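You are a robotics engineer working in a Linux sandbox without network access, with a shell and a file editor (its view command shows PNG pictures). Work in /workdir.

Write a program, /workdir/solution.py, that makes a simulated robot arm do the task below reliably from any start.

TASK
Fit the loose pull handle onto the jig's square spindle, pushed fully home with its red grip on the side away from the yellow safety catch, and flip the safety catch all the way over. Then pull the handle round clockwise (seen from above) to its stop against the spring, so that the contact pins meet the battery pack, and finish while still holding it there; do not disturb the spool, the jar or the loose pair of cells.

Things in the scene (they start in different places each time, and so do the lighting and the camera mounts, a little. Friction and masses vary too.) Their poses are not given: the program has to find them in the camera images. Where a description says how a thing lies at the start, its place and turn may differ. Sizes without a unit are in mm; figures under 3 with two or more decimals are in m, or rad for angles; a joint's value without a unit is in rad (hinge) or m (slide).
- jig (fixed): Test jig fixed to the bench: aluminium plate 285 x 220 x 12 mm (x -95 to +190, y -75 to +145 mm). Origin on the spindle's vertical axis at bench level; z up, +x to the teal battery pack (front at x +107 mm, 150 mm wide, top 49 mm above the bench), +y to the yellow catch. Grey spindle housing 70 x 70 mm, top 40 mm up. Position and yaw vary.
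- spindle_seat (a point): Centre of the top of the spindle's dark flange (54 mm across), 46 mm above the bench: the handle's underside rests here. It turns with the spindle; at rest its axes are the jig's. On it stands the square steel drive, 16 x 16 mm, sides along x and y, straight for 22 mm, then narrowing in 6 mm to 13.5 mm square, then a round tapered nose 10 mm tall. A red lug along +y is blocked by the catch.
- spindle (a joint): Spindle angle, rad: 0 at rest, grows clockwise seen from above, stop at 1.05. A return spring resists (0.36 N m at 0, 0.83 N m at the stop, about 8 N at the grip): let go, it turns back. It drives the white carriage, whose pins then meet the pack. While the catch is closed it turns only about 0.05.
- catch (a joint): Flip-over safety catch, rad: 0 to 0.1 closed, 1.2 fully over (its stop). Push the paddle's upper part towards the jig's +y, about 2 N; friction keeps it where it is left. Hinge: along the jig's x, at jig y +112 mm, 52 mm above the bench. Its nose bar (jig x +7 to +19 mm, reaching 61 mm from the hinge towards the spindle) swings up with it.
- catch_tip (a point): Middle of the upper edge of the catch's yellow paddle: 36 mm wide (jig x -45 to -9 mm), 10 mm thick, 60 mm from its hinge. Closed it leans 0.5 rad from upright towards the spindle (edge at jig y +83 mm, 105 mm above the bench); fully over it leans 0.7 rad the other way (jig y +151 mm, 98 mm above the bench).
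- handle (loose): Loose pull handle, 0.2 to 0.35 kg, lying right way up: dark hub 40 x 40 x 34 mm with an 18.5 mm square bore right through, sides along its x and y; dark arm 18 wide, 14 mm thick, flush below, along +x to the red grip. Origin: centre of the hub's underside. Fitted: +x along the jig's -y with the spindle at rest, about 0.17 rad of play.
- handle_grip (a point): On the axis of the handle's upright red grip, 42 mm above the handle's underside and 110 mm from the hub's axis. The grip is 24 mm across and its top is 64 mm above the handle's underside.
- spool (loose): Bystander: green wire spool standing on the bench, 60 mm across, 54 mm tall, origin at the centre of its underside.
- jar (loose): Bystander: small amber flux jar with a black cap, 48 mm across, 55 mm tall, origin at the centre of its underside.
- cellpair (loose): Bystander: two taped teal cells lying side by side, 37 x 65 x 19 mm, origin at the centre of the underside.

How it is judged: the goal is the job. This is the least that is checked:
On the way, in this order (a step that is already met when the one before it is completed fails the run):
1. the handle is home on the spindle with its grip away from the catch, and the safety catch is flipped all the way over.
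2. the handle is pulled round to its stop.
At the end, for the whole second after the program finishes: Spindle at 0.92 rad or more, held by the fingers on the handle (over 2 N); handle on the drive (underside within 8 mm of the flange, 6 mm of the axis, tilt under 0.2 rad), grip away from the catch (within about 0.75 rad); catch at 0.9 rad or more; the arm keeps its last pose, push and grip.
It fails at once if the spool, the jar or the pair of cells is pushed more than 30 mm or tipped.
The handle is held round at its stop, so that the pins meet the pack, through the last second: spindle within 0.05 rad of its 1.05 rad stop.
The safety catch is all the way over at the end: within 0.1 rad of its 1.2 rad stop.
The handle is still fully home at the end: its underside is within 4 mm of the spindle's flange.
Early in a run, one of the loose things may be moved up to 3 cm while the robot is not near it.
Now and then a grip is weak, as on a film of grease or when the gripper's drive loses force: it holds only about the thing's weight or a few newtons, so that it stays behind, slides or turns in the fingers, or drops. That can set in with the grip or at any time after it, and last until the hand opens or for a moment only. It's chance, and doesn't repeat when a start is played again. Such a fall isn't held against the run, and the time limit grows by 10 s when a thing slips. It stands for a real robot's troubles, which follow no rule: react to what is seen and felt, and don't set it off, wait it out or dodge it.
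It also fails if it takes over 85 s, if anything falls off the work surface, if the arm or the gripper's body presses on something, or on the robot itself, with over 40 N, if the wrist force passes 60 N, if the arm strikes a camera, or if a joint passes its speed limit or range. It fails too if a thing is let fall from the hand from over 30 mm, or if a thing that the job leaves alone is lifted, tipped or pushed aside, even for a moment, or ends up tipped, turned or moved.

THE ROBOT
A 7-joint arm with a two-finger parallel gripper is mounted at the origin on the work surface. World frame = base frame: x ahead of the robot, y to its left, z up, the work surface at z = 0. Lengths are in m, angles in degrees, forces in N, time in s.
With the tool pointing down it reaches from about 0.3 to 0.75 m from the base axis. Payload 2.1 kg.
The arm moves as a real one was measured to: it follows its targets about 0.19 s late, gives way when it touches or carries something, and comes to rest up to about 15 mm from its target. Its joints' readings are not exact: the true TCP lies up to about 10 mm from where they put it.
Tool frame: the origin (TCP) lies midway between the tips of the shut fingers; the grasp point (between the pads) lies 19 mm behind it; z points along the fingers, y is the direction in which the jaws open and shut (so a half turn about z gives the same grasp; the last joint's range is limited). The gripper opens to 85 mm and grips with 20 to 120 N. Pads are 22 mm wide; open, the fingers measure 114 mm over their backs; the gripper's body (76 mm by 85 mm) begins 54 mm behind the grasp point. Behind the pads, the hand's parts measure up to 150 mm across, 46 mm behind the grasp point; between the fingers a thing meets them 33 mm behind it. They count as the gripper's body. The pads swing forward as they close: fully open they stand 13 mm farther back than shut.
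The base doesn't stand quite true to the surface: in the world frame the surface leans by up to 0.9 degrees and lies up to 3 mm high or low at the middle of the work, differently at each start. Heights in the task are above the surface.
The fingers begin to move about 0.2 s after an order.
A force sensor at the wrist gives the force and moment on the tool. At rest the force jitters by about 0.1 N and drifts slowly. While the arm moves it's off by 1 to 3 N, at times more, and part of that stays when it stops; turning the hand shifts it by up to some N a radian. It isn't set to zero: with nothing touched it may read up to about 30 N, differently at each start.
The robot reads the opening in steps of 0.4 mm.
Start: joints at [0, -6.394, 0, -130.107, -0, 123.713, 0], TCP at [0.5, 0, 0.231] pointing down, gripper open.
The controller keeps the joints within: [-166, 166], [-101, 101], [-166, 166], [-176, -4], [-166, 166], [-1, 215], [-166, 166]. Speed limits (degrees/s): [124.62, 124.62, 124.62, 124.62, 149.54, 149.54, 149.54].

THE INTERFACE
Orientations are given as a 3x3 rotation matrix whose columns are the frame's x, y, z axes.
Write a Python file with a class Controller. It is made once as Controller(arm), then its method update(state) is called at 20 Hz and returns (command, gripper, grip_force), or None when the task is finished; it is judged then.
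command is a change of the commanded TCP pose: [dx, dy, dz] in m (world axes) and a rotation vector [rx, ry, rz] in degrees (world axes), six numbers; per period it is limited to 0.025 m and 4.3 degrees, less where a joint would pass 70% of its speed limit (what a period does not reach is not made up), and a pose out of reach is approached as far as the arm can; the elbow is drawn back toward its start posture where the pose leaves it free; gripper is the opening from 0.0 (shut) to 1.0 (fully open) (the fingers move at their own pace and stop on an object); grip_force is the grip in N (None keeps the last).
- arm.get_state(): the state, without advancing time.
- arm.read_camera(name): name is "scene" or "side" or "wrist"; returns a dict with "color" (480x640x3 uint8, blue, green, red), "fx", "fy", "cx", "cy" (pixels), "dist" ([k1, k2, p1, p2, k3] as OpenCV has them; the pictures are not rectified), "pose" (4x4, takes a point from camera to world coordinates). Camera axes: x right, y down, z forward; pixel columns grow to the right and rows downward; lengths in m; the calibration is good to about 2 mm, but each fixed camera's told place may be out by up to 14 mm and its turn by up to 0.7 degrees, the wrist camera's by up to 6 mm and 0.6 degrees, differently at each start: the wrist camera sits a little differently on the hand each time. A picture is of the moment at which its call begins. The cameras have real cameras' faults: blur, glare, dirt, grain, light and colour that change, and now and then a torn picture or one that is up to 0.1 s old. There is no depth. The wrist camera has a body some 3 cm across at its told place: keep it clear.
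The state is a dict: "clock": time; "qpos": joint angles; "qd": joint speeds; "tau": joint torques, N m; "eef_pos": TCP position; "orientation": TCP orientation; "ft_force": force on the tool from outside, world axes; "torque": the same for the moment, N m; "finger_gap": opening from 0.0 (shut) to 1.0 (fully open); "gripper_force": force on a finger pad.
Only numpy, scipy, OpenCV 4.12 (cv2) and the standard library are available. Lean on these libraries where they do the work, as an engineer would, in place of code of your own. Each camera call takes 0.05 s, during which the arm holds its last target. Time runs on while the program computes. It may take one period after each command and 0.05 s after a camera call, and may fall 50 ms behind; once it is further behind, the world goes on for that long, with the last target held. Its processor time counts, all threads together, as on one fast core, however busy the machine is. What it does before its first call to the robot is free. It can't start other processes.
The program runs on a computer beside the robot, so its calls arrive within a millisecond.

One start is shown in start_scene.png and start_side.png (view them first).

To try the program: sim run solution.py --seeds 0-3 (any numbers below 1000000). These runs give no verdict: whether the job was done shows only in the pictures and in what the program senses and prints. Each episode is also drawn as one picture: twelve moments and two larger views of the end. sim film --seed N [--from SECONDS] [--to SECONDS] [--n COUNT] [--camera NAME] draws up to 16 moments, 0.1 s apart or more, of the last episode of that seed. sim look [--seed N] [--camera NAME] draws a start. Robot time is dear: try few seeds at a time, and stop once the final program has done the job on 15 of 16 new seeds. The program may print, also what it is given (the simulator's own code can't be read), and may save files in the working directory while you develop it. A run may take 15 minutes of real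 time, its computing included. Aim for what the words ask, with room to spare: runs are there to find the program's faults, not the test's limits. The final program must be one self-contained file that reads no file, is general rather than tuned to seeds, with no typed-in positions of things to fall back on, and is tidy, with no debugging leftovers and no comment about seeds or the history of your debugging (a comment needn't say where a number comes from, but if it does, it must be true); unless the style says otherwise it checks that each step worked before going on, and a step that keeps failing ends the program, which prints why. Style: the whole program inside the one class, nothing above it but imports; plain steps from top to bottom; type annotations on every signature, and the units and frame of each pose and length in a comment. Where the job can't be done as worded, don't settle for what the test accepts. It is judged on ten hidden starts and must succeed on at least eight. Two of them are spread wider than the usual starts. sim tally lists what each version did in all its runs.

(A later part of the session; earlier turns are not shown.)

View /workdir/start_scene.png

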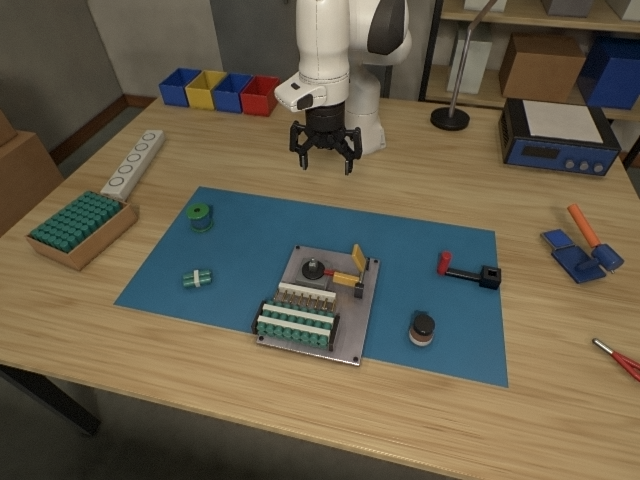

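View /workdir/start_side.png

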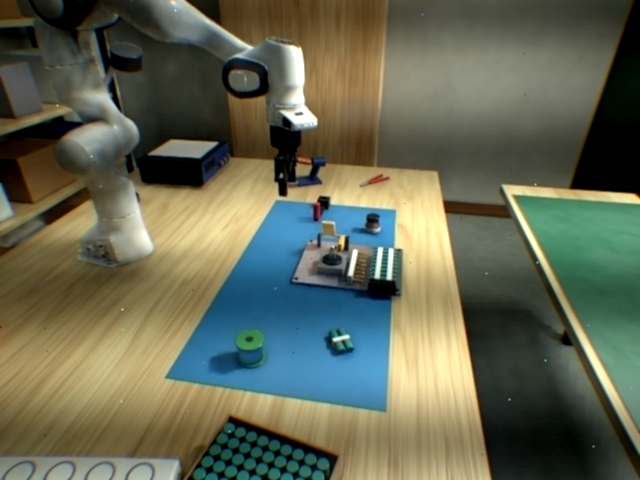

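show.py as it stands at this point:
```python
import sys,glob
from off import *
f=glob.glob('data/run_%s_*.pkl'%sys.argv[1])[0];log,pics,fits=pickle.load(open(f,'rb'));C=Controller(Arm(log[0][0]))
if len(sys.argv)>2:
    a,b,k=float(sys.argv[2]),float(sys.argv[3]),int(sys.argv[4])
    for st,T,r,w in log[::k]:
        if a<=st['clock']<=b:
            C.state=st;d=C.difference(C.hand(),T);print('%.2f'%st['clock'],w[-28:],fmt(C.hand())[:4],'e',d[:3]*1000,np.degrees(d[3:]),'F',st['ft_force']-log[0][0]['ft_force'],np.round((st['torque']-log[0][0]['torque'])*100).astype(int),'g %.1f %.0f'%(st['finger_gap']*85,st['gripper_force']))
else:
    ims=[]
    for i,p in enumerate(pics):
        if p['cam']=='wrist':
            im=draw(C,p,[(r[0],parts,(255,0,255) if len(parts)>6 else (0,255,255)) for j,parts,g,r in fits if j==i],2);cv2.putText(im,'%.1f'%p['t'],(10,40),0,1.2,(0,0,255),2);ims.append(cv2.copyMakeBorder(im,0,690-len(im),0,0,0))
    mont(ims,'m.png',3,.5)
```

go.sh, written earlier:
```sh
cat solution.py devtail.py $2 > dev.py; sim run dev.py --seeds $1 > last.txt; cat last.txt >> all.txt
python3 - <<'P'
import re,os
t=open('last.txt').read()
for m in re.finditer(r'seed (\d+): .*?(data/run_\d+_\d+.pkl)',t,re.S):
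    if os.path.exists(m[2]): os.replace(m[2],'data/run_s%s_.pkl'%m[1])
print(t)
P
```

```bash
cd /workdir && cat solution.py
```

```bash
cd /workdir && cat devtail.py go.sh show.py ed.py; python3 show.py s10 34.5 37 1; python3 show.py s12 35.5 38 1; sim tally
```

```text
from collections import deque
from typing import Any, Callable, Generator, Optional, Sequence

import cv2
import numpy as np
from scipy.optimize import least_squares
from scipy.spatial.transform import Rotation


class Controller:
    """Fits the pull handle, flips the safety catch and holds the handle at its stop.

    Units: m, rad, N, s, unless a comment says mm or px. A pose is a 4x4 matrix from the named frame to the
    world, unless a comment names another parent. The "hand" frame is the tool frame turned half a turn about
    its x axis: origin at the TCP, z up when the fingers point down, wrist camera on its -x side.
    The steps are generators that yield one arm command per control period.
    """

    Steps = Generator[np.ndarray, None, Any]
    Part = tuple[str, np.ndarray, np.ndarray]  # kind, pose in the thing's frame, half sizes (m)
    Patch = tuple[str, list, list]  # colour, points that have it, points that lack it (mm, thing's frame)
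    Circle = tuple[np.ndarray, float]  # centre (world x, y) and radius, m

    PERIOD = 0.05  # s
    LINKS = ((0, 0, 0.333), (0, -1, 0), (0, 1, 0.316), (0.0825, 1, 0), (-0.0825, -1, 0.384), (0, 1, 0),
             (0.088, 1, 0))  # modified Denavit-Hartenberg table: a (m), alpha (quarter turns), d (m)
    BOOST = 0.6  # share of the tracking error that is added to the order
    TRIM_GAIN = 0.15  # share of the tracking error that is accumulated in the order per period
    STIFFNESS = 1500.0  # N/m, with which the hand holds its course in contact
    WRIST_RANGE = np.radians(160)  # usable turn of the hand from the radial direction
    STROKE = 0.085  # m, full opening of the jaws
    FINGER_ROW = 295  # px, the fingers fill the wrist picture below this row
    HUB_ROW = 345  # px, a carried hub shows above the fingertips down to this row
    TRAVEL_Z = 0.15  # m, world height of the TCP at which hand and handle clear everything
    SEAT_Z = 0.046  # m, jig frame: top of the flange
    HOVER = 0.085  # m above the flange at which the carried handle clears spindle and catch
    CARRY_X = 0.038  # m, handle frame: where the arm is gripped, close to the heavy hub
    CARRY_GAP = 0.038  # m, opening of the jaws round the arm
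    GRIP_X = 0.110  # m, handle frame: axis of the red grip
    CATCH_STOP = 1.2  # rad
    PULL_STOP = 1.05 + 0.17  # rad, the spindle's travel and the handle's play on the drive
    HUB_BIAS = (0.0012, 0.0, -0.0033)  # m, hand frame: a hub just under the camera is this much farther than it looks
    GOOD_FIT = 0.57  # share of a thing's outline that has to lie on edges in the picture
    TRIES = 4

    def __init__(self, arm: Any) -> None:
        self.arm = arm
        self.state: dict = arm.get_state()
        self.targets = deque([self.hand()] * 7, maxlen=7)  # latest hand targets, which the arm trails
        self.error = np.zeros(6)  # last tracking error: shift (m) and rotation vector (rad), world axes
        self.lead = np.zeros(6)  # by how much the order differs from the target, in the same form
        self.forces: deque = deque(maxlen=6)  # N, world axes: latest readings of the wrist sensor
        self.zero = np.zeros(3)  # N, world axes: its reading with nothing touched
        self.opening = self.STROKE  # m, ordered gap between the pads
        self.grip_force = 40.0  # N
        self.jig = np.eye(4)  # pose of the jig, set by survey()
        self.handle = np.eye(4)  # pose of the handle, set by survey()
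        self.mount = np.zeros(3)  # m, hand frame: correction to the wrist camera's told place
        self.grasp_z: Optional[float] = None  # m, TCP's height over the handle's seen underside, learnt by touch
        self.catch = 0.0  # rad, angle of the safety catch
        self.job = self.run()

    def update(self, state: dict) -> Optional[tuple[np.ndarray, float, float]]:
        self.state = state
        self.forces.append(state["ft_force"])
        try:
            return next(self.job), self.opening / self.STROKE, self.grip_force
        except StopIteration:
            print("Done: the handle is held at its stop.")
        except RuntimeError as reason:
            print(f"Stopped: {reason}.")
        return None

    # ------------------------------------------------------------------ the job

    def run(self) -> Steps:
        yield from self.insist("find the jig", self.find_jig)
        yield from self.insist("fit the handle", self.fit_handle)
        yield from self.insist("flip the catch", self.flip_catch)
        yield from self.insist("pull the handle to its stop", self.pull_handle)

    def insist(self, what: str, step: Callable[[], Steps]) -> Steps:
        """Repeats a step, which returns None when it worked and the reason when it did not."""
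        for _ in range(self.TRIES):
            fault = yield from step()
            if fault is None:
                return
            print(f"{self.state['clock']:.1f} s: could not {what}: {fault}.")
        raise RuntimeError(f"could not {what} in {self.TRIES} tries")

    def find_jig(self) -> Steps:
        """Finds the jig, and the wrist camera's mounting error from how the jig seems to shift as the hand turns."""
        rough = self.jig = self.survey(self.jig_patches(), [])
        self.handle = self.survey_handle([])
        seats, turns = [], []
        for yaw, reach in ((0.0, 0.08), (-np.pi / 2, 0.02)):
            yield from self.travel(rough @ self.pose(0.04, -0.02, 0.2, yaw=yaw))
            if not self.see_jig(self.picture("wrist"), reach):
                return "the wrist camera does not confirm it"
            seats.append(self.seat()[:2, 3])
            turns.append(self.hand()[:2, :2])
        mount = np.linalg.solve(turns[0] - turns[1], seats[1] - seats[0])
        print("mount", mount * 1000)
        if np.linalg.norm(mount) > 0.015:
            return "two views of it disagree"
        self.mount[:2] = mount
        self.jig = self.shifted(self.jig, [*turns[1] @ mount, 0.0])
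        return None

    def fit_handle(self) -> Steps:
        if not (yield from self.find_handle()):
            return "it is not to be seen"
        held = yield from self.pick_handle()
        if held is None:
            return "it did not stay in the fingers"
        yield from self.place_handle(held)
        if np.linalg.norm((self.handle - self.jig)[:2, 3]) > 0.03:
            return "it slipped out of the fingers on the way"
        return (yield from self.seat_handle())

    def find_handle(self) -> Steps:
        """Looks at the handle from above, hand turned as it will grip. Returns whether it was found."""
        self.opening = self.CARRY_GAP
        for attempt in range(3):
            if attempt:
                self.handle = self.survey_handle([self.handle[:2, 3]] if attempt == 2 else [])
            view = self.carry_grasp(self.level(self.handle) @ self.pose(x=0.023)) @ self.pose(x=0.045)
            view[2, 3] = 0.2 + 0.03 * min(attempt, 1)
            yield from self.travel(view)
            picture = self.picture("wrist")
            if any(self.see_handle(picture, reach=0.07, height=height) for height in (0.0, 0.025, 0.05)):
                return True
        return False

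    def pick_handle(self) -> Steps:
        """Lifts the handle by its arm. Returns its pose in the hand frame, or None if it is not held."""
        grasp = self.carry_grasp(self.level(self.handle))
        yield from self.move(grasp @ self.pose(z=0.09))
        yield from self.move(grasp @ self.pose(z=0.03), speed=0.15)
        if self.grasp_z is None:
            self.tare()
            yield from self.push(-grasp[:3, 2], 0.06, force=5.0, speed=0.025)
            touch = self.hand()[2, 3] - grasp[2, 3]
            print("touch", touch)
            if abs(touch) > 0.014:
                return None
            self.grasp_z = touch + 0.003  # the pads swing forward as they close
        grasp = grasp @ self.pose(z=self.grasp_z)
        yield from self.move(grasp, speed=0.04, settle=0.002)
        yield from self.close(force=90.0)
        held = np.linalg.inv(self.hand()) @ self.handle
        held[1, 3] = 0.0
        if self.holds(0.018):
            yield from self.travel(grasp @ self.pose(z=0.02), speed=0.1)
            held = self.see_held(self.picture("wrist", self.HUB_ROW), held)
            if held is not None and self.holds(0.018):
                return held
            yield from self.move(grasp, speed=0.05)
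        yield from self.let_go(self.CARRY_GAP)
        return None

    def place_handle(self, held: np.ndarray) -> Steps:
        """Puts the handle (pose `held` in the hand frame) on the spindle, lets go and notes where it was left."""
        for _ in range(self.TRIES):
            hover = self.seat() @ self.pose(z=self.HOVER) @ np.linalg.inv(held)
            yield from self.travel(hover, speed=0.25, stop=lambda: not self.holds(0.018))
            if not self.holds(0.018):
                break
            picture = self.picture("wrist", self.HUB_ROW)
            seen = self.see_held(picture, held)
            held = held if seen is None else seen
            self.see_jig(picture, handle=self.hand() @ held)
            bias = self.pose(*self.HUB_BIAS) if held[0, 3] < 0 else np.eye(4)
            if (yield from self.insert(self.seat() @ np.linalg.inv(bias @ held))):
                break
        else:
            raise RuntimeError("the handle does not go onto the spindle")
        self.handle = self.hand() @ held
        yield from self.let_go(self.CARRY_GAP)

    def insert(self, home: np.ndarray) -> Steps:
        """Lowers the carried handle over the spindle to the hand pose `home`. Returns whether it got there."""
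        up = self.jig[:3, 2]
        yield from self.move(self.shifted(home, (self.HOVER - 0.015) * up), speed=0.05)
        self.tare()
        for speed, sway in ((0.03, 0.0), (0.015, 0.003), (0.015, 0.005)):
            yield from self.push(-up, (self.hand() - home)[:3, 3] @ up + 0.025, 11.0, speed, sway)
            short = (self.hand() - home)[:3, 3] @ up
            print("short", short)
            if short < 0.009:
                return True
            yield from self.wait(0.2)
        return False

    def seat_handle(self) -> Steps:
        """Checks that the handle is home, and presses its hub down if it is not. Returns a fault or None."""
        for tolerance in (0.003, 0.005, 0.005):  # m
            yield from self.travel(self.level(self.jig) @ self.pose(0.0, -0.11, 0.18, yaw=-np.pi / 2))
            if not self.see_fitted(self.picture("wrist")):
                return "it is not on the spindle"
            height = (np.linalg.inv(self.seat()) @ self.handle)[2, 3]
            print("height", height)
            if height < tolerance:
                return None
            self.opening = 0.022
            yield from self.move(self.seat() @ self.pose(z=height + 0.06), settle=0.002)
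            self.tare()
            yield from self.push(-self.jig[:3, 2], height + 0.05, force=15.0, speed=0.03)
        return "it does not go fully home"

    def flip_catch(self) -> Steps:
        self.opening = 0.0
        start = self.jig @ self.pose(-0.029, 0.048, 0.086 + self.grasp_z, yaw=-np.pi / 2)  # in front of the paddle
        yield from self.move(self.shifted(start, [0.0, 0.0, 0.06]))
        yield from self.move(start, speed=0.12, settle=0.003)
        self.tare()
        yield from self.push(self.jig[:3, 1], 0.12, force=11.0, speed=0.045)
        yield from self.move(self.shifted(self.hand(), [0.0, 0.0, 0.02] - 0.015 * self.jig[:3, 1]), speed=0.15)
        yield from self.travel(self.level(self.jig) @ self.pose(-0.01, 0.06, 0.16, yaw=-np.pi / 2))
        self.see_catch(self.picture("wrist"))
        print("catch", self.catch)
        if self.catch < self.CATCH_STOP - 0.07:
            return f"it stands at {self.catch:.2f} rad"
        return None

    def pull_handle(self) -> Steps:
        self.opening = 0.055
        yield from self.travel(self.level(self.jig) @ self.pose(0.0, -0.005, 0.18, yaw=np.pi / 2))
        if not self.see_fitted(self.picture("wrist")):
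            return "the handle is not to be seen on the spindle"
        axis = self.seat()
        angle = -self.yaw(np.linalg.inv(axis) @ self.handle)
        height = 0.028 + self.grasp_z

        def on_grip(turn: float) -> np.ndarray:
            """Hand pose on the red grip, jaws across the pull, with the handle `turn` rad clockwise."""
            overrun = 0.5 * max(0.0, turn - self.PULL_STOP - 0.15)  # presses on the stop without twisting the grip
            return axis @ self.pose(yaw=-turn) @ self.pose(self.GRIP_X, 0.0, height, yaw=np.pi + overrun)

        yield from self.move(on_grip(angle) @ self.pose(z=0.06))
        yield from self.move(on_grip(angle), speed=0.1, settle=0.002)
        self.tare()
        yield from self.close(force=50.0)
        height = (np.linalg.inv(axis) @ self.hand())[2, 3] - 0.001  # leans on the handle to keep it home

        def firm() -> bool:
            return self.holds(0.024) and self.state["gripper_force"] > 0.5 * self.grip_force

        def pull() -> float:
            """Force (N) with which the handle resists, along its arc."""
            return self.load(self.hand()[:3, 1])

        while angle < self.PULL_STOP and firm() and pull() < 25.0:
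            angle += 0.45 * self.PERIOD
            yield self.command(on_grip(angle), soft=True)
        spring = pull()
        while angle < self.PULL_STOP + 0.5 and firm() and pull() < min(spring + 8.0, 25.0):
            angle += 0.2 * self.PERIOD
            yield self.command(on_grip(angle), soft=True)
        yield from self.wait(0.6)
        reached = -np.arctan2(*(np.linalg.inv(axis) @ self.hand())[1::-1, 3])
        print("reached", reached, angle, spring, pull())
        if not firm():
            fault = "the grip gave way"
        elif reached < self.PULL_STOP + 0.05 or pull() < spring + 5.0:
            fault = f"no stop is felt with the handle at {reached:.2f} rad"
        else:
            return None
        while angle > 0.1 and self.state["finger_gap"] * self.STROKE > 0.012:  # lets the spring back gently
            angle -= 0.7 * self.PERIOD
            yield self.command(on_grip(angle), soft=True)
        yield from self.relax()
        yield from self.let_go(0.055)
        return fault

    # ------------------------------------------------------------------ where things belong

    def seat(self) -> np.ndarray:
        """Pose of the fitted handle with the spindle at rest."""
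        return self.jig @ self.pose(z=self.SEAT_Z, yaw=-np.pi / 2)

    def carry_grasp(self, handle: np.ndarray) -> np.ndarray:
        """Hand pose across the handle's arm, with the camera over the hub if the wrist can turn that far."""
        grasp = handle @ self.pose(x=self.CARRY_X)
        return grasp if abs(self.wrist_turn(grasp)) < self.WRIST_RANGE else grasp @ self.pose(yaw=np.pi)

    # ------------------------------------------------------------------ moving

    def hand(self) -> np.ndarray:
< truncated lines 290-500 >
...02), []
        for angle in angles:
            mask = np.zeros_like(yellow)
            for _, place, half in self.catch_parts(angle):
                pixels = self.project(picture, self.jig @ place, corners * half)
                cv2.fillConvexPoly(mask, cv2.convexHull(pixels.round().astype(np.int32)), 1.0)
            scores.append(np.vdot(mask, yellow - 0.4))
        self.catch = float(angles[np.argmax(scores)])

    @staticmethod
    def colour_maps(image: np.ndarray) -> dict[str, np.ndarray]:
        """How red, yellow, teal, grey and dark each pixel is, from 0 to 1."""
        blue, green, red = cv2.split(image)
        value = np.maximum(np.maximum(blue, green), red) + 10
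        maps = {"red": ((red - np.maximum(green, blue) - np.abs(green - blue)) / value - 0.05) / 0.25,
                "yellow": ((np.minimum(red, green) - blue) / value - 0.2) / 0.2,
                "teal": np.minimum((green - red) / 0.25, (green - blue) / 0.06) / value,
                "grey": (0.35 - np.ptp([blue, green, red], axis=0) / value) / 0.2,
                "dark": (0.9 - value / np.median(value[::4, ::4])) / 0.45}
        return {name: np.clip(level, 0, 1) for name, level in maps.items()}

    def search(self, pictures: list[dict], patches: list[Patch], centre: np.ndarray, reach: tuple[float, float],
               cell: float, turns: np.ndarray, skip: Sequence[Circle] = ()) -> np.ndarray:
        """Level pose at which a thing's colours match best.

        Tries every yaw in `turns` on a grid of `cell` m that spans `reach` (m, world x and y) round `centre`.
        The first picture fixes the place; further ones support it if they agree within five cells.
        """
        maps = [self.colour_maps(picture["image"]) for picture in pictures]
        size = tuple(int(2 * r / cell) + 1 for r in reach)
        allowed = np.ones(size[::-1], np.uint8)
        for place, radius in skip:
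            cv2.circle(allowed, ((place - centre[:2] + reach) / cell).astype(int).tolist(), int(radius / cell), 0, -1)
        best, best_score = self.pose(*centre), 0.0
        for turn in turns:
            origin = self.pose(*(centre - [*reach, 0.0]), yaw=turn)
            scores = [self.colour_match(picture, colours, patches, origin, cell, size)
                      for picture, colours in zip(pictures, maps)]
            total = scores[0] + sum(0.5 * cv2.dilate(score, np.ones((11, 11))) for score in scores[1:])
            _, peak, _, cells = cv2.minMaxLoc(total, allowed)
            if peak > best_score:
                best, best_score = self.shifted(origin, np.r_[cells, 0] * cell), peak
        return best

    def colour_match(self, picture: dict, maps: dict[str, np.ndarray], patches: list[Patch], origin: np.ndarray,
                     cell: float, size: tuple[int, ...]) -> np.ndarray:
        """Score of the thing at the pose `origin` shifted along world x (columns) and y (rows) by `cell` m."""
        score = np.zeros(size[::-1], np.float32)
        warp = picture["projection"][:, :3] * cell
        for colour, inside, outside in patches:
            contrast = np.zeros_like(score)
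            for points, sign in ((inside, 1), (outside, -1)):
                for ray in self.apply(picture["projection"] @ origin, np.array(points) / 1000):
                    warp[:, 2] = ray
                    contrast += sign / len(points) * cv2.warpPerspective(
                        maps[colour], warp, size, flags=cv2.INTER_NEAREST | cv2.WARP_INVERSE_MAP)
            score += np.sqrt(np.maximum(contrast, 0)) / len(patches)
        return cv2.blur(score, (3, 3))

    def align(self, picture: dict, parts: list[Part], guess: np.ndarray, tilt: float,
              spans: tuple[int, ...] = (10, 7, 5, 3, 2, 2)) -> tuple[np.ndarray, float]:
        """Refines a pose until the thing's outline lies on the picture's edges, looking `spans` px to each side.

        `tilt` (rad) weighs how far it may lean from `guess`. Also returns the share of the outline that matches.
        """
        leeway = np.array([0.004, 0.004, 0.003, 0.05, tilt, tilt])
        change = np.zeros(6)
        for span in spans:
            pose = guess @ self.pose(*change)
            points, tangents = self.outline(parts, self.apply(np.linalg.inv(pose), picture["eye"]))
            pixels = self.project(picture, pose, points)
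            along = self.project(picture, pose, points + 0.001 * tangents) - pixels
            along /= np.linalg.norm(along, axis=1, keepdims=True)
            shown = np.all((pixels > 8) & (pixels < np.array(picture["image"].shape[1::-1]) - 8), axis=1)
            if shown.sum() < 25:
                return guess, 0.0
            points, pixels, along = points[shown], pixels[shown], along[shown]
            normals = along[:, ::-1] * [1, -1]
            offsets, weights = self.nearest_edges(picture["image"], pixels, along, normals, span)
            edges = pixels + offsets[:, None] * normals

            def misses(trial: np.ndarray) -> np.ndarray:
                return np.sum((self.project(picture, guess @ self.pose(*trial), points) - edges) * normals, axis=1)

            for _ in range(2):
                trust = weights / np.hypot(1, misses(change) / (0.3 * span))
                change = least_squares(lambda trial: np.r_[trust * misses(trial), trial / leeway], change,
                                       x_scale=leeway, method="lm", xtol=1e-3, ftol=1e-3).x
        closeness = np.exp(-0.5 * (misses(change) / (0.6 * spans[-1])) ** 2)
        return guess @ self.pose(*change), float(np.mean(closeness * np.minimum(weights / 0.5, 1)))

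    @staticmethod
    def nearest_edges(image: np.ndarray, pixels: np.ndarray, along: np.ndarray, normals: np.ndarray,
                      span: int) -> tuple[np.ndarray, np.ndarray]:
        """Offset (px) along each normal to the most telling edge within `span` px, and its weight from 0 to 1."""
        offsets = np.arange(-span - 1, span + 1.1, 0.5)
        lines = pixels[:, None] + offsets[:, None] * normals[:, None]
        profiles = sum(cv2.remap(image, (lines + side * along[:, None]).astype(np.float32), None, cv2.INTER_LINEAR,
                                 borderMode=cv2.BORDER_REPLICATE) for side in (-1.5, 0, 1.5)) / 3
        slope = np.linalg.norm(np.sqrt(profiles[:, 2:]) - np.sqrt(profiles[:, :-2]), axis=2)
        before, middle, after, offsets = slope[:, :-2], slope[:, 1:-1], slope[:, 2:], offsets[2:-2]
        peaks = middle * (middle > before) * (middle >= after)
        pick = np.arange(len(pixels)), np.argmax(peaks * np.exp(-0.5 * (offsets / span) ** 2), axis=1)
        between = (after - before)[pick] / np.maximum((2 * middle - before - after)[pick], 1e-6)
        return offsets[pick[1]] + 0.25 * np.clip(between, -1, 1), np.minimum(peaks[pick], 1.0)

    def outline(self, parts: list[Part], eye: np.ndarray) -> tuple[np.ndarray, np.ndarray]:
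        """Points and tangents of the parts' outlines that can be seen from `eye`, all in the thing's frame."""
        points, tangents = [], []
        for kind, place, half in parts:
            view = self.apply(np.linalg.inv(place), eye)
            lines = []  # centre, direction and half length of each straight edge
            if kind == "box":
                for axis, *sides in np.ndindex(3, 2, 2):
                    signs = np.roll([0, 2 * sides[0] - 1, 2 * sides[1] - 1], axis)
                    if np.sum((signs * view > half)[signs != 0]) == 1:
                        lines.append((signs * half, np.eye(3)[axis], half[axis]))
            elif kind == "post":
                facing = np.arctan2(view[1], view[0])
                turns = np.linspace(0, 2 * np.pi, int(half[0] / 0.0004), endpoint=False)
                rim = np.c_[np.cos(turns), np.sin(turns), np.ones_like(turns)]
                rim[rim[:, :2] @ view[:2] > half[0], 2] = -1  # the near side is outlined by its foot
                points.append(self.apply(place, rim * half))
                tangents.append(np.cross([0, 0, 1], rim) @ place[:3, :3].T)
                if np.hypot(*view[:2]) > 2 * half[0]:
                    for turn in facing + np.array([-1, 1]) * np.arccos(half[0] / np.hypot(*view[:2])):
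                        lines.append((half * [np.cos(turn), np.sin(turn), 0], np.eye(3)[2], half[2]))
            for centre, direction, length in lines:
                steps = np.arange(0.002 - length, length - 0.001, max(0.003, length / 20))[:, None]
                points.append(self.apply(place, centre + steps * direction))
                tangents.append(np.ones_like(steps) * (place[:3, :3] @ direction))
        points, tangents = np.vstack(points), np.vstack(tangents)
        hidden = np.zeros(len(points), bool)
        for kind, place, half in parts:
            core = half * ([0.7, 0.7, 1] if kind == "post" else 1) - 0.0003
            if core.min() > 0:
                start = self.apply(np.linalg.inv(place), eye)
                rays = self.apply(np.linalg.inv(place), points) - start + 1e-12
                crossings = np.sort([(-core - start) / rays, (core - start) / rays], axis=0)
                hidden |= crossings[0].max(axis=1) < np.minimum(crossings[1].min(axis=1), 1)
        return points[~hidden], tangents[~hidden]

    # ------------------------------------------------------------------ what things look like

    def part(self, kind: str, x: tuple[float, float], y: tuple[float, float], z: tuple[float, float],
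             frame: np.ndarray = np.eye(4)) -> Part:
        """A "box", an upright round "post" or a "cover" that only hides others, from its extents in mm."""
        extents = np.array([x, y, z]) / 1000
        return kind, frame @ self.pose(*extents.mean(axis=1)), np.diff(extents).ravel() / 2

    def jig_parts(self) -> list[Part]:
        """Shape of the jig, mm in the jig frame."""
        return [self.part("box", (-95, 190), (-75, 145), (11.9, 12)),  # top of the plate
                self.part("box", (-35, 35), (-35, 35), (12, 40)),  # housing
                self.part("post", (-27, 27), (-27, 27), (40, 46)),  # flange
                self.part("cover", (-8, 8), (-8, 8), (46, 84)),  # drive
                self.part("box", (-4, 4), (27, 62), (41, 48)),  # lug
                self.part("cover", (46, 90), (-68, 68), (12, 46)),  # carriage
                self.part("cover", (102, 175), (-86, 86), (0, 48.5)),  # pack
                self.part("box", (119, 131.7), (-75, 75), (49, 49.4)),  # tapes on the pack
                self.part("box", (149, 161.7), (-75, 75), (49, 49.4)),
                self.part("cover", (-60, 35), (100, 124), (12, 62)),  # hinge
                *[("cover", place, half + 0.003) for _, place, half in self.catch_parts(self.catch)]]

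    def catch_parts(self, angle: float) -> list[Part]:
        """Paddle and nose bar in the jig frame, mm from the hinge, with the catch at `angle`."""
        hinge = self.pose(0.0, 0.112, 0.052, roll=-angle)
        return [self.part("box", (-45, -9), (-5, 5), (6, 60), hinge @ self.pose(roll=0.5)),
                self.part("box", (7, 19), (-61, -4), (-12, 4), hinge)]

    def handle_parts(self) -> list[Part]:
        """Shape of the handle, mm in the handle frame."""
        return [self.part("box", (-20, 20), (-20, 20), (0, 34)),  # hub
                self.part("box", (-20, 20), (-20, 20), (34, 34.1)),  # its top
                self.part("box", (-9.5, 9.5), (-9.5, 9.5), (34, 34.1)),  # bevelled mouth of the bore
                self.part("box", (19, 110), (-9, 9), (0, 14)),  # arm
                self.part("post", (98, 122), (-12, 12), (14, 64))]  # grip

    @staticmethod
    def jig_patches() -> list[Patch]:
        """Colours of the jig with the catch closed, mm in the jig frame."""
        ring = [(np.cos(turn), np.sin(turn)) for turn in np.arange(8) * np.pi / 4 + 0.4]
        return [("grey", [(-80, -60, 12), (-80, 30, 12), (-80, 130, 12), (70, 130, 12), (175, 130, 12), (0, -60, 12)],
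                 [(-115, -60, 0), (-115, 130, 0), (70, 165, 0), (175, 165, 0), (-40, -95, 0), (40, -95, 0)]),
                ("teal", [(x, y, 47) for x in (112, 140, 167) for y in (-64, 0, 64)],
                 [(140, -95, 47), (140, 95, 47), (80, 0, 40)]),
                ("dark", [(22 * c, 22 * s, 46) for c, s in ring], [(33 * c, 33 * s, 42) for c, s in ring]),
                ("red", [(0, 33, 47), (0, 45, 47), (0, 57, 47)], [(-14, 45, 47), (14, 45, 47), (0, 15, 47)]),
                ("yellow", [(13, 60, 54), (13, 90, 54), (-17, 90, 92), (-37, 90, 92)], [(40, 75, 54), (-65, 90, 92)])]

    @staticmethod
    def handle_patches() -> list[Patch]:
        """Colours of the handle, mm in the handle frame."""
        return [("red", [(110, 0, 25), (110, 0, 38), (110, 0, 50)], [(110, 28, 45), (110, -28, 45), (75, 0, 10)]),
                ("red", [(110, 7, 62), (110, -7, 62), (103, 0, 62), (117, 0, 62)],
                 [(110, 22, 64), (110, -22, 64), (135, 0, 64)]),
                ("dark", [(x, y, 32) for x in (-15, 15) for y in (-15, 15)],
                 [(-32, 0, 20), (0, 32, 20), (0, -32, 20)]),
                ("dark", [(x, 0, 12) for x in (35, 55, 75, 90)],
                 [(x, y, 10) for x in (45, 75) for y in (-20, 20)])]

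    # ------------------------------------------------------------------ geometry

    @staticmethod
    def pose(x: float = 0.0, y: float = 0.0, z: float = 0.0, yaw: float = 0.0, pitch: float = 0.0,
             roll: float = 0.0) -> np.ndarray:
        pose = np.eye(4)
        pose[:3, :3] = Rotation.from_euler("ZYX", [yaw, pitch, roll]).as_matrix()
        pose[:3, 3] = x, y, z
        return pose

    @staticmethod
    def yaw(pose: np.ndarray) -> float:
        return float(np.arctan2(pose[1, 0], pose[0, 0]))

    def level(self, pose: np.ndarray) -> np.ndarray:
        """The same place and yaw without any tilt."""
        return self.pose(*pose[:3, 3], yaw=self.yaw(pose))

    def shifted(self, pose: np.ndarray, offset: Any) -> np.ndarray:
        """The pose moved by `offset` (m, world axes)."""
        return self.pose(*offset) @ pose

    def wrist_turn(self, hand: np.ndarray) -> float:
        """Yaw of a hand pose from the radial direction, which is what the last joint has to turn."""
        return self.yaw(self.pose(yaw=-np.arctan2(hand[1, 3], hand[0, 3])) @ hand)

    @staticmethod
    def difference(pose: np.ndarray, other: np.ndarray) -> np.ndarray:
        """Shift (m) and rotation vector (rad), world axes, that take `other` to `pose`."""
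        return np.r_[pose[:3, 3] - other[:3, 3], Rotation.from_matrix(pose[:3, :3] @ other[:3, :3].T).as_rotvec()]

    @staticmethod
    def apply(pose: np.ndarray, points: np.ndarray) -> np.ndarray:
        return points @ pose[:3, :3].T + pose[:3, 3]

    def project(self, picture: dict, pose: np.ndarray, points: np.ndarray) -> np.ndarray:
        """Pixels (column, row) of points given in the frame `pose`."""
        rays = self.apply(picture["projection"] @ pose, points)
        return rays[:, :2] / rays[:, 2:]
```

```text

import pickle,os,time
np.set_printoptions(precision=1,suppress=True,linewidth=170)
def fmt(T): return np.r_[T[:3,3]*1000,Rotation.from_matrix(T[:3,:3]).as_euler('ZYX',degrees=True)]
Base=Controller
class Controller(Base):
    def __init__(s,arm):
        s.log=[];s.fits=[];s.pics=[];super().__init__(arm);s.id=len(os.listdir('data'));s.fn='data/run_%d_%d.pkl'%(s.id,os.getpid());print(s.fn)
    def update(s,st):
        try: r=super().update(st)
        except Exception:
            import traceback;print(traceback.format_exc());r=None
        if st['gripper_force']<.6*s.grip_force and s.opening==0 and any(k in s.where() for k in('place','pick_handle/travel')) or s.where()=='pull_handle' and st['gripper_force']<.6*s.grip_force:
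            if st['clock']>getattr(s,'wk',0): print('  WEAK %.1f'%st['clock'],s.where(),round(st['gripper_force']),round(st['finger_gap']*85,1));s.wk=st['clock']+1.5
        s.log.append((dict(st),s.targets[-1],r,s.where()))
        if r is None or st['clock']>84.5:
            if r is None: s.picture('wrist');s.picture('scene');s.picture('side')
            pickle.dump((s.log,s.pics,s.fits),open(s.fn,'wb'));return None
        return r
    def where(s):
        g=s.job;n=[]
        while g is not None and hasattr(g,'gi_code'): n.append(g.gi_code.co_name);g=g.gi_yieldfrom
        return '/'.join(n[2:])
    def picture(s,cam,*a):
        p=super().picture(cam,*a);s.pics.append(dict(p,image=p['image'].round().astype(np.uint8),cam=cam,hand=s.hand(),t=s.state['clock']));p['i']=len(s.pics)-1;return p
    def search(s,p,patches,*a):
        r=super().search(p,patches,*a)
        if len(p)>1: print('  search',fmt(r)[[0,1,3]])
        return r
    def note(s,p,parts,guess,r,held):
        s.fits.append((p['i'],parts,guess,r))
        print('  %.1f'%s.state['clock'],'jig' if len(parts)>6 else 'handle',fmt(r[0]),'q %.2f'%r[1],fmt(np.linalg.inv(s.hand())@r[0]) if held else '');return r
    def align(s,p,parts,guess,*a,**k):
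        r=super().align(p,parts,guess,*a,**k)
        return s.note(p,parts,guess,r,0) if len(parts)>6 else r
    def align_handle(s,p,guess,spans):
        return s.note(p,s.handle_parts(),guess,super().align_handle(p,guess,spans),spans[0]>15)
cat solution.py devtail.py $2 > dev.py; sim run dev.py --seeds $1 > last.txt; cat last.txt >> all.txt
python3 - <<'P'
import re,os
t=open('last.txt').read()
for m in re.finditer(r'seed (\d+): .*?(data/run_\d+_\d+.pkl)',t,re.S):
    if os.path.exists(m[2]): os.replace(m[2],'data/run_s%s_.pkl'%m[1])
print(t)
P
import sys,glob
from off import *
f=glob.glob('data/run_%s_*.pkl'%sys.argv[1])[0];log,pics,fits=pickle.load(open(f,'rb'));C=Controller(Arm(log[0][0]))
if len(sys.argv)>2:
    a,b,k=float(sys.argv[2]),float(sys.argv[3]),int(sys.argv[4])
    for st,T,r,w in log[::k]:
        if a<=st['clock']<=b:
            C.state=st;d=C.difference(C.hand(),T);print('%.2f'%st['clock'],w[-28:],fmt(C.hand())[:4],'e',d[:3]*1000,np.degrees(d[3:]),'F',st['ft_force']-log[0][0]['ft_force'],np.round((st['torque']-log[0][0]['torque'])*100).astype(int),'g %.1f %.0f'%(st['finger_gap']*85,st['gripper_force']))
else:
    ims=[]
    for i,p in enumerate(pics):
        if p['cam']=='wrist':
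            im=draw(C,p,[(r[0],parts,(255,0,255) if len(parts)>6 else (0,255,255)) for j,parts,g,r in fits if j==i],2);cv2.putText(im,'%.1f'%p['t'],(10,40),0,1.2,(0,0,255),2);ims.append(cv2.copyMakeBorder(im,0,690-len(im),0,0,0))
    mont(ims,'m.png',3,.5)
s=open('solution.py').read()
def between(a,b,new):
    global s
    i=s.index(a);j=s.index(b,i);s=s[:i]+new+s[j:]
def rep(a,b):
    global s
    assert a in s,a
    s=s.replace(a,b)
def save(): open('solution.py','w').write(s)
34.54 pull_handle/move [ 592.1 -229.8   82.1   77.8] e [-0.4  0.2 -1.8] [0.1 0.  0.1] F [ 0.6 -1.6  0. ] [ -3 -60  91] g 55.0 0
34.59 pull_handle/close/wait [ 592.3 -229.6   82.1   77.8] e [-0.2  0.4 -1.7] [ 0.1 -0.   0.1] F [ 0.4 -1.6  0.1] [ -3 -59  91] g 55.0 0
34.64 pull_handle/close/wait [ 592.3 -229.5   82.1   77.8] e [-0.1  0.5 -1.7] [ 0.1 -0.   0.1] F [ 0.4 -1.7 -0. ] [ -3 -58  92] g 55.0 0
34.69 pull_handle/close/wait [ 592.4 -229.4   82.1   77.8] e [-0.   0.6 -1.7] [ 0.1 -0.   0.1] F [ 0.7 -1.8 -0.3] [ -2 -58  91] g 55.0 0
34.74 pull_handle/close/wait [ 592.4 -229.3   82.1   77.8] e [-0.   0.7 -1.7] [ 0.1 -0.   0.1] F [ 0.7 -1.7  0.2] [ -3 -58  92] g 55.0 0
34.79 pull_handle/close/wait [ 592.4 -229.3   82.1   77.8] e [ 0.   0.7 -1.7] [ 0.1 -0.   0.1] F [ 0.7 -1.7 -0.1] [ -4 -59  91] g 55.0 0
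34.84 pull_handle/close/wait [ 592.4 -229.2   82.1   77.8] e [ 0.   0.8 -1.7] [ 0.1 -0.   0.1] F [ 0.6 -1.6 -0.3] [ -4 -59  91] g 49.0 0
34.89 pull_handle/close/wait [ 592.5 -229.2   82.1   77.8] e [ 0.   0.8 -1.7] [ 0.1 -0.   0.1] F [ 0.5 -1.6 -0. ] [ -4 -59  90] g 41.9 0
34.94 pull_handle/close/wait [ 592.5 -229.2   82.1   77.8] e [ 0.   0.8 -1.7] [ 0.1 -0.   0.1] F [ 0.7 -1.6  0. ] [ -4 -59  91] g 34.4 0
34.99 pull_handle/close/wait [ 592.5 -229.1   82.1   77.8] e [ 0.   0.9 -1.7] [ 0.1 -0.   0.1] F [ 0.5 -1.6  0.1] [ -3 -58  91] g 26.9 0
35.04 pull_handle/close/wait [ 592.5 -229.2   82.1   77.7] e [ 0.1  0.8 -1.7] [ 0.1 -0.   0.1] F [ 0.4 -1.5  0.7] [  6 -48  93] g 22.5 49
35.09 pull_handle/close/wait [ 592.5 -229.2   82.1   77.7] e [ 0.1  0.8 -1.7] [ 0.1 -0.   0.1] F [ 0.5 -1.6  0.6] [  3 -48  93] g 22.5 49
35.14 pull_handle/close/wait [ 592.5 -229.2   82.1   77.7] e [ 0.1  0.8 -1.7] [ 0.1 -0.   0.1] F [ 0.2 -1.7  0.5] [  4 -48  95] g 22.5 49
35.19 pull_handle [ 592.5 -229.2   82.1   77.7] e [2.4 0.3 1. ] [ 0.1 -0.   1.3] F [ 0.7 -1.8  0.2] [ -3 -62  88] g 22.5 49
35.24 pull_handle [ 592.5 -229.2   82.1   77.7] e [ 4.8 -0.3  1.1] [ 0.1 -0.   2.6] F [ 0.5 -1.7  0. ] [ -2 -55  90] g 22.5 49
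35.29 pull_handle/wait [ 592.5 -229.1   82.1   77.7] e [ 4.9 -0.3  1. ] [ 0.1 -0.   2.6] F [ 0.6 -1.5 -0.4] [ -2 -54  91] g 23.6 14
35.34 pull_handle/wait [ 592.5 -229.2   82.1   77.6] e [ 4.8 -0.3  1. ] [ 0.1 -0.   2.5] F [ 0.4 -1.2 -0.4] [  7 -51  93] g 23.6 12
35.39 pull_handle/wait [ 592.4 -229.3   82.    77.2] e [ 4.7 -0.5  1. ] [ 0.2 -0.1  2.1] F [ 0.7 -0.9 -0.4] [ 16 -60  91] g 23.6 11
35.44 pull_handle/wait [ 592.3 -229.4   82.    76.8] e [ 4.6 -0.5  0.9] [ 0.2 -0.1  1.7] F [ 1.  -1.3 -0.3] [ 10 -60  90] g 23.6 11
35.49 pull_handle/wait [ 592.2 -229.4   81.9   76.6] e [ 4.6 -0.6  0.9] [ 0.3 -0.1  1.5] F [ 0.8 -1.2 -0.1] [  4 -59  90] g 23.6 11
35.54 pull_handle/wait [ 592.2 -229.5   81.9   76.5] e [ 4.6 -0.6  0.9] [ 0.3 -0.1  1.4] F [ 0.7 -1.   0. ] [  5 -60  90] g 23.6 11
35.59 pull_handle/wait [ 592.2 -229.5   81.9   76.4] e [ 4.6 -0.6  0.9] [ 0.3 -0.1  1.3] F [ 0.8 -1.4  0.2] [  5 -60  90] g 23.6 11
35.64 pull_handle/wait [ 592.2 -229.5   81.9   76.3] e [ 4.6 -0.6  0.9] [ 0.3 -0.1  1.2] F [ 0.6 -1.2  0. ] [  5 -60  91] g 23.6 11
35.69 pull_handle/wait [ 592.2 -229.5   81.9   76.3] e [ 4.6 -0.6  0.9] [ 0.3 -0.1  1.2] F [ 0.7 -1.2  0. ] [  6 -59  91] g 23.6 11
35.74 pull_handle/wait [ 592.2 -229.5   81.9   76.2] e [ 4.6 -0.7  0.9] [ 0.3 -0.1  1.2] F [ 0.8 -1.2  0.2] [  7 -59  90] g 23.6 11
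35.79 pull_handle/wait [ 592.2 -229.5   81.9   76.2] e [ 4.6 -0.7  0.9] [ 0.3 -0.1  1.1] F [ 0.7 -0.9  0.1] [  5 -60  90] g 23.6 11
35.84 pull_handle/wait [ 592.2 -229.5   81.9   76.2] e [ 4.6 -0.7  0.9] [ 0.3 -0.1  1.1] F [ 1.1 -1.1  0. ] [  6 -60  91] g 23.6 11
35.89 pull_handle/relax [ 592.2 -229.5   81.9   76.2] e [0. 0. 0.] [0. 0. 0.] F [ 0.8 -1.1  0.1] [  6 -60  91] g 23.6 11
35.94 pull_handle/relax [ 592.2 -229.5   81.9   76.2] e [-0.  0. -0.] [ 0.  0. -0.] F [ 0.7 -1.3  0.1] [  7 -58  91] g 23.6 11
35.99 pull_handle/relax [ 592.3 -229.5   81.9   76.2] e [ 0. -0.  0.] [-0. -0. -0.] F [ 0.6 -1.2  0.2] [ 10 -56  90] g 23.6 11
36.04 pull_handle/let_go/wait [ 592.5 -229.6   81.9   76.2] e [ 0.3 -0.1 -0.1] [-0.  -0.1 -0. ] F [ 0.8 -1.2 -0.1] [  5 -51  90] g 23.6 11
36.09 pull_handle/let_go/wait [ 593.  -229.8   81.6   76.2] e [ 0.8 -0.3 -0.3] [-0.1 -0.3 -0. ] F [ 0.7 -1.5  0.4] [ -2 -52  90] g 23.6 11
36.14 pull_handle/let_go/wait [ 593.5 -230.1   81.    76.2] e [ 1.3 -0.5 -0.9] [-0.2 -0.5 -0. ] F [ 0.7 -1.8  0.9] [ -7 -55  89] g 23.6 11
36.19 pull_handle/let_go/wait [ 593.8 -230.2   80.4   76.2] e [ 1.5 -0.7 -1.5] [-0.3 -0.7 -0. ] F [ 0.5 -1.1  0.5] [ -9 -54  89] g 23.6 11
36.24 pull_handle/let_go/wait [ 593.8 -230.4   79.9   76.2] e [ 1.5 -0.8 -2.1] [-0.3 -0.8 -0. ] F [ 0.3 -1.4  0.3] [ -7 -54  88] g 23.6 11
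36.29 pull_handle/let_go/wait [ 593.6 -230.4   79.4   76.2] e [ 1.4 -0.9 -2.5] [-0.3 -0.8 -0. ] F [ 0.1 -1.6  0.3] [ -5 -53  88] g 29.6 0
36.34 pull_handle/let_go/wait [ 593.5 -230.4   79.1   76.2] e [ 1.3 -0.9 -2.8] [-0.3 -0.8 -0. ] F [ 0.5 -1.5  0.2] [ -5 -53  89] g 36.7 0
36.39 pull_handle/let_go/wait [ 593.5 -230.4   78.9   76.2] e [ 1.2 -0.9 -3. ] [-0.3 -0.9 -0. ] F [ 0.7 -1.4  0.1] [ -5 -53  88] g 44.2 0
36.44 pull_handle/let_go/wait [ 593.5 -230.4   78.9   76.2] e [ 1.2 -0.9 -3. ] [-0.3 -0.9 -0. ] F [ 0.6 -1.6 -0. ] [ -5 -54  88] g 51.6 0
36.49 pull_handle/let_go/wait [ 593.5 -230.4   78.9   76.2] e [ 1.3 -0.9 -3. ] [-0.3 -0.9 -0. ] F [ 0.4 -1.5  0.2] [ -5 -55  89] g 55.0 0
36.54 pull_handle/let_go/wait [ 593.5 -230.4   78.9   76.2] e [ 1.3 -0.9 -3. ] [-0.3 -0.9 -0. ] F [ 0.4 -1.6  0.2] [ -5 -55  88] g 55.0 0
36.59 pull_handle/travel/move [ 593.5 -230.5   78.9   76.1] e [ 1.3 -0.9 -7.3] [-0.3 -0.9 -0. ] F [ 0.6 -1.6  0.2] [ -5 -54  89] g 55.0 0
36.64 pull_handle/travel/move [ 593.5 -230.5   78.9   76.1] e [  1.3  -1.  -15.8] [-0.4 -0.9 -0. ] F [ 0.1 -1.8  0.1] [ -6 -54  88] g 55.0 0
36.69 pull_handle/travel/move [ 593.5 -230.5   78.9   76.1] e [  1.3  -1.  -28.5] [-0.4 -0.9 -0. ] F [ 0.5 -1.6  0.2] [ -6 -56  89] g 55.0 0
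36.74 pull_handle/travel/move [ 593.6 -230.6   79.2   76.1] e [  1.4  -1.1 -45.2] [-0.4 -0.9 -0. ] F [ 0.3 -1.7 -0.4] [ -5 -51  89] g 55.0 0
36.79 pull_handle/travel/move [ 594.  -230.7   80.7   76.1] e [  1.8  -1.2 -56.6] [-0.4 -1.  -0.1] F [ 0.7 -2.  -1.4] [ -6 -58  88] g 55.0 0
36.84 pull_handle/travel/move [ 593.9 -230.8   84.2   76.1] e [  1.7  -1.2 -61.6] [-0.4 -1.  -0. ] F [ 0.4 -1.5 -2.9] [ -5 -54  89] g 55.0 0
36.89 pull_handle/travel/move [ 593.4 -230.7   90.8   76.1] e [  1.2  -1.2 -59.2] [-0.4 -0.8 -0. ] F [-0.1 -0.9 -3.2] [ -5 -51  89] g 55.0 0
36.94 pull_handle/travel/move [ 593.2 -230.9  100.9   76.1] e [  0.5  -3.8 -49.9] [-0.3 -0.6 -0.1] F [ 0.5 -1.6 -1.8] [ -4 -51  90] g 55.0 0
36.99 pull_handle/travel/move [ 593.4 -231.2  113.7   76.1] e [ -0.5  -9.  -38.8] [-0.3 -0.5 -0.2] F [ 0.4 -1.5 -1.2] [ -4 -56  89] g 55.0 0
35.52 pull_handle/move [586.2 -46.4  91.8  78.4] e [ 1.6 -0.3  1.8] [-0.1 -0.4  0.2] F [ 0.5 -0.2  0.2] [ 10 -18 -65] g 55.0 0
35.57 pull_handle/move [586.1 -46.5  91.6  78.4] e [ 1.5 -0.3  1.6] [-0.  -0.4  0.1] F [ 0.7 -0.2  0.2] [  9 -18 -66] g 55.0 0
35.62 pull_handle/move [586.  -46.5  91.3  78.3] e [ 1.4 -0.4  1.3] [-0.  -0.4  0.1] F [ 0.4 -0.4  0.1] [  9 -16 -65] g 55.0 0
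35.67 pull_handle/move [585.9 -46.6  91.   78.3] e [ 1.3 -0.4  1. ] [-0.  -0.4  0.1] F [ 0.2 -0.5  0.3] [ 10 -17 -65] g 55.0 0
35.72 pull_handle/move [585.7 -46.6  90.7  78.3] e [ 1.1 -0.4  0.7] [-0.  -0.3  0.1] F [ 0.5 -0.5  0.4] [ 10 -16 -65] g 55.0 0
35.77 pull_handle/close/wait [585.6 -46.5  90.4  78.3] e [ 1.  -0.4  0.4] [-0.  -0.3  0.1] F [ 0.6 -0.8  0.4] [ 10 -17 -65] g 55.0 0
35.82 pull_handle/close/wait [585.5 -46.5  90.2  78.3] e [ 0.9 -0.4  0.2] [-0.  -0.3  0.1] F [ 0.6 -0.6  0.2] [  9 -17 -66] g 55.0 0
35.87 pull_handle/close/wait [585.5 -46.5  90.   78.3] e [ 0.9 -0.4  0.1] [-0.  -0.3  0.1] F [ 0.6 -0.4  0.2] [  9 -17 -65] g 55.0 0
35.92 pull_handle/close/wait [585.5 -46.5  90.   78.3] e [ 0.9 -0.4 -0. ] [-0.  -0.3  0.1] F [ 0.6 -0.6  0. ] [ 10 -16 -64] g 55.0 0
35.97 pull_handle/close/wait [585.4 -46.5  90.   78.3] e [ 0.8 -0.4 -0. ] [-0.  -0.3  0.1] F [ 0.5 -0.6  0.2] [  9 -17 -65] g 55.0 0
36.02 pull_handle/close/wait [585.4 -46.5  90.   78.3] e [ 0.8 -0.4 -0. ] [ 0.  -0.3  0.1] F [ 0.7 -0.6  0.1] [ 10 -19 -65] g 49.0 0
36.07 pull_handle/close/wait [585.4 -46.5  90.   78.3] e [ 0.8 -0.4 -0. ] [ 0.  -0.3  0.1] F [ 0.5 -0.6  0.1] [  8 -17 -65] g 41.9 0
36.12 pull_handle/close/wait [585.4 -46.6  90.   78.3] e [ 0.8 -0.5 -0. ] [ 0.  -0.3  0. ] F [ 0.7 -0.6  0. ] [ 10 -17 -65] g 34.4 0
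36.17 pull_handle/close/wait [585.4 -46.6  90.   78.3] e [ 0.8 -0.5 -0. ] [ 0.  -0.3  0. ] F [ 0.7 -0.4 -0. ] [  9 -18 -65] g 26.9 0
36.22 pull_handle/close/wait [585.4 -46.7  89.9  78.2] e [ 0.8 -0.6 -0. ] [ 0.  -0.3  0. ] F [ 0.6 -0.5  0.7] [ 16 -10 -61] g 22.5 49
36.27 pull_handle/close/wait [585.4 -46.7  89.9  78.2] e [ 0.8 -0.6 -0.1] [ 0.  -0.3  0. ] F [ 0.3 -0.4  0.8] [ 16  -2 -63] g 22.5 49
36.32 pull_handle/close/wait [585.4 -46.7  89.9  78.2] e [ 0.8 -0.6 -0.1] [ 0.  -0.3  0. ] F [ 0.5 -0.2  0.7] [ 14  -4 -61] g 22.5 49
36.37 pull_handle [585.4 -46.7  89.9  78.2] e [ 3.2 -1.1  1.2] [-0.  -0.2  1.3] F [ 0.7 -0.3 -0. ] [ 14 -21 -64] g 22.5 49
36.42 pull_handle [585.4 -46.7  89.9  78.2] e [ 5.6 -1.7  1.2] [-0.1 -0.2  2.6] F [ 0.5 -0.3  0.2] [ 13 -11 -65] g 22.5 49
36.47 pull_handle/wait [585.4 -46.7  89.8  78.2] e [ 5.5 -1.7  1.2] [-0.1 -0.2  2.6] F [ 0.4 -0.3  0.4] [  9 -12 -66] g 23.2 18
36.52 pull_handle/wait [585.3 -46.8  89.7  78. ] e [ 5.5 -1.7  1.1] [-0.  -0.2  2.4] F [ 0.2 -0.4  0.2] [ 13  -4 -62] g 23.2 16
36.57 pull_handle/wait [585.1 -46.8  89.6  77.6] e [ 5.3 -1.8  0.9] [ 0.  -0.2  1.9] F [ 0.8 -0.9 -0.3] [ 12  -7 -65] g 23.2 16
36.62 pull_handle/wait [584.9 -46.9  89.4  77.1] e [ 5.1 -1.8  0.7] [ 0.1 -0.2  1.5] F [ 0.6 -0.8  0. ] [  6 -11 -65] g 23.2 16
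36.67 pull_handle/wait [584.7 -46.9  89.3  76.9] e [ 4.9 -1.9  0.6] [ 0.1 -0.2  1.2] F [ 0.5 -0.6  0.2] [  6 -12 -64] g 23.2 16
36.72 pull_handle/wait [584.7 -46.9  89.2  76.7] e [ 4.9 -1.9  0.6] [ 0.1 -0.2  1. ] F [ 0.5 -0.6  0.4] [  5 -11 -64] g 23.2 16
36.77 pull_handle/wait [584.7 -46.9  89.2  76.6] e [ 4.9 -1.8  0.6] [ 0.1 -0.2  0.9] F [ 0.6 -0.7  0.4] [  4 -13 -64] g 23.2 16
36.82 pull_handle/wait [584.7 -46.9  89.2  76.5] e [ 4.9 -1.8  0.6] [ 0.1 -0.2  0.9] F [ 0.7 -0.6  0.2] [  5 -13 -63] g 23.2 16
36.87 pull_handle/wait [584.7 -46.9  89.2  76.5] e [ 4.9 -1.8  0.6] [ 0.1 -0.2  0.8] F [ 0.7 -0.7  0.2] [  6 -13 -63] g 23.2 16
36.92 pull_handle/wait [584.7 -46.9  89.2  76.4] e [ 4.9 -1.8  0.6] [ 0.1 -0.2  0.8] F [ 0.7 -0.7  0.4] [  5 -14 -63] g 23.2 16
36.97 pull_handle/wait [584.7 -46.8  89.2  76.4] e [ 4.9 -1.8  0.6] [ 0.1 -0.2  0.8] F [ 0.6 -0.6  0.1] [  6 -12 -64] g 23.2 16
37.02 pull_handle/wait [584.7 -46.8  89.2  76.4] e [ 4.9 -1.8  0.6] [ 0.1 -0.2  0.8] F [ 0.5 -0.6  0.1] [  6 -13 -63] g 23.2 16
37.07 pull_handle/relax [584.7 -46.8  89.2  76.4] e [0. 0. 0.] [0. 0. 0.] F [ 0.8 -0.7  0.3] [  6 -14 -64] g 23.2 16
37.12 pull_handle/relax [584.7 -46.8  89.2  76.4] e [-0.  0.  0.] [ 0.  0. -0.] F [ 0.6 -0.6  0.2] [  7 -13 -63] g 23.2 16
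37.17 pull_handle/relax [584.7 -46.8  89.2  76.4] e [-0. -0. -0.] [-0.  0. -0.] F [ 0.8 -0.7  0.4] [  8 -16 -64] g 23.2 16
37.22 pull_handle/let_go/wait [584.7 -46.9  89.1  76.4] e [-0.  -0.  -0.1] [-0. -0. -0.] F [ 0.7 -0.7  0.4] [  6  -9 -64] g 23.2 16
37.27 pull_handle/let_go/wait [585.3 -47.   88.9  76.4] e [ 0.6 -0.1 -0.4] [-0.  -0.3 -0. ] F [ 0.8 -1.1  0.8] [  7  -5 -64] g 23.2 16
37.32 pull_handle/let_go/wait [586.6 -47.1  88.3  76.4] e [ 1.9 -0.3 -0.9] [-0.1 -0.8  0. ] F [ 1.  -1.2  0.6] [  3 -17 -66] g 23.2 15
37.37 pull_handle/let_go/wait [587.3 -47.2  87.5  76.4] e [ 2.5 -0.4 -1.7] [-0.1 -1.2  0. ] F [ 0.8 -1.5  0.5] [ -3 -16 -67] g 23.2 15
37.42 pull_handle/let_go/wait [587.3 -47.4  86.6  76.4] e [ 2.6 -0.6 -2.6] [-0.2 -1.4  0. ] F [ 0.4 -1.3  0.6] [ -5 -14 -67] g 23.2 15
37.47 pull_handle/let_go/wait [587.1 -47.4  85.9  76.4] e [ 2.4 -0.6 -3.3] [-0.2 -1.5  0. ] F [ 0.4 -1.1  0.5] [ 10 -13 -66] g 29.2 0
37.52 pull_handle/let_go/wait [586.9 -47.3  85.4  76.4] e [ 2.2 -0.4 -3.8] [-0.2 -1.6  0. ] F [ 0.6 -0.4  0.2] [ 10 -11 -66] g 36.7 0
37.57 pull_handle/let_go/wait [586.8 -47.   85.1  76.4] e [ 2.1 -0.2 -4.1] [-0.2 -1.6  0.1] F [ 0.4 -0.4  0. ] [ 11 -12 -65] g 43.8 0
37.62 pull_handle/let_go/wait [586.8 -46.8  85.   76.5] e [ 2.1  0.1 -4.2] [-0.2 -1.6  0.1] F [ 0.4 -0.7  0.2] [ 13 -11 -66] g 51.3 0
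37.67 pull_handle/let_go/wait [586.9 -46.6  85.   76.5] e [ 2.2  0.3 -4.2] [-0.2 -1.6  0.1] F [ 0.2 -0.6  0.5] [ 11 -13 -66] g 55.0 0
37.72 pull_handle/let_go/wait [586.9 -46.5  85.1  76.5] e [ 2.2  0.4 -4.2] [-0.2 -1.6  0.1] F [ 0.5 -0.5  0.4] [ 11 -14 -65] g 55.0 0
37.77 pull_handle/travel/move [587.  -46.4  85.1  76.5] e [ 2.3  0.4 -7.9] [-0.2 -1.7  0.1] F [ 0.4 -0.5  0.4] [ 12 -11 -66] g 55.0 0
37.82 pull_handle/travel/move [587.  -46.4  85.1  76.5] e [  2.3   0.4 -15.5] [-0.2 -1.7  0.1] F [ 0.4 -0.4  0.4] [ 12 -13 -66] g 55.0 0
37.87 pull_handle/travel/move [587.  -46.5  85.1  76.5] e [  2.3   0.4 -26.9] [-0.2 -1.7  0.1] F [ 0.3 -0.7  0.2] [ 12 -12 -66] g 55.0 0
37.92 pull_handle/travel/move [587.1 -46.6  85.5  76.5] e [  2.3   0.3 -41.7] [-0.2 -1.7  0.1] F [ 0.8 -0.7 -0.7] [ 11 -17 -66] g 55.0 0
37.97 pull_handle/travel/move [586.5 -46.7  86.9  76.5] e [  1.8   0.1 -51.7] [-0.2 -1.6  0.1] F [ 0.2 -0.4 -1. ] [ 11 -14 -66] g 55.0 0
version 1, probe.py: 1 runs, on seeds 0; peak wrist force 1 N, highest fall 0 mm, largest shift of a thing to be left alone 0 mm
version 2, dev.py: 1 runs, on seeds 0; peak wrist force 12 N, highest fall 0 mm, largest shift of a thing to be left alone 0 mm
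version 3, dev.py: 1 runs, on seeds 0; peak wrist force 22 N, highest fall 0 mm, largest shift of a thing to be left alone 0 mm
version 4, dev.py: 1 runs, on seeds 0; peak wrist force 17 N, highest fall 7 mm, largest shift of a thing to be left alone 0 mm
version 5, dev.py: 4 runs, on seeds 1-4; peak wrist force 21 N, highest fall 0 mm, largest shift of a thing to be left alone 0 mm
version 6, dev.py: 4 runs, on seeds 5-8; peak wrist force 30 N, highest fall 4 mm, largest shift of a thing to be left alone 0 mm
version 7, dev.py: 4 runs, on seeds 8-11; peak wrist force 78 N, highest fall 0 mm, largest shift of a thing to be left alone 0 mm
version 8, dev.py: 4 runs, on seeds 10-13; peak wrist force 16 N, highest fall 0 mm, largest shift of a thing to be left alone 0 mm
The program as it stands hasn't run.
```

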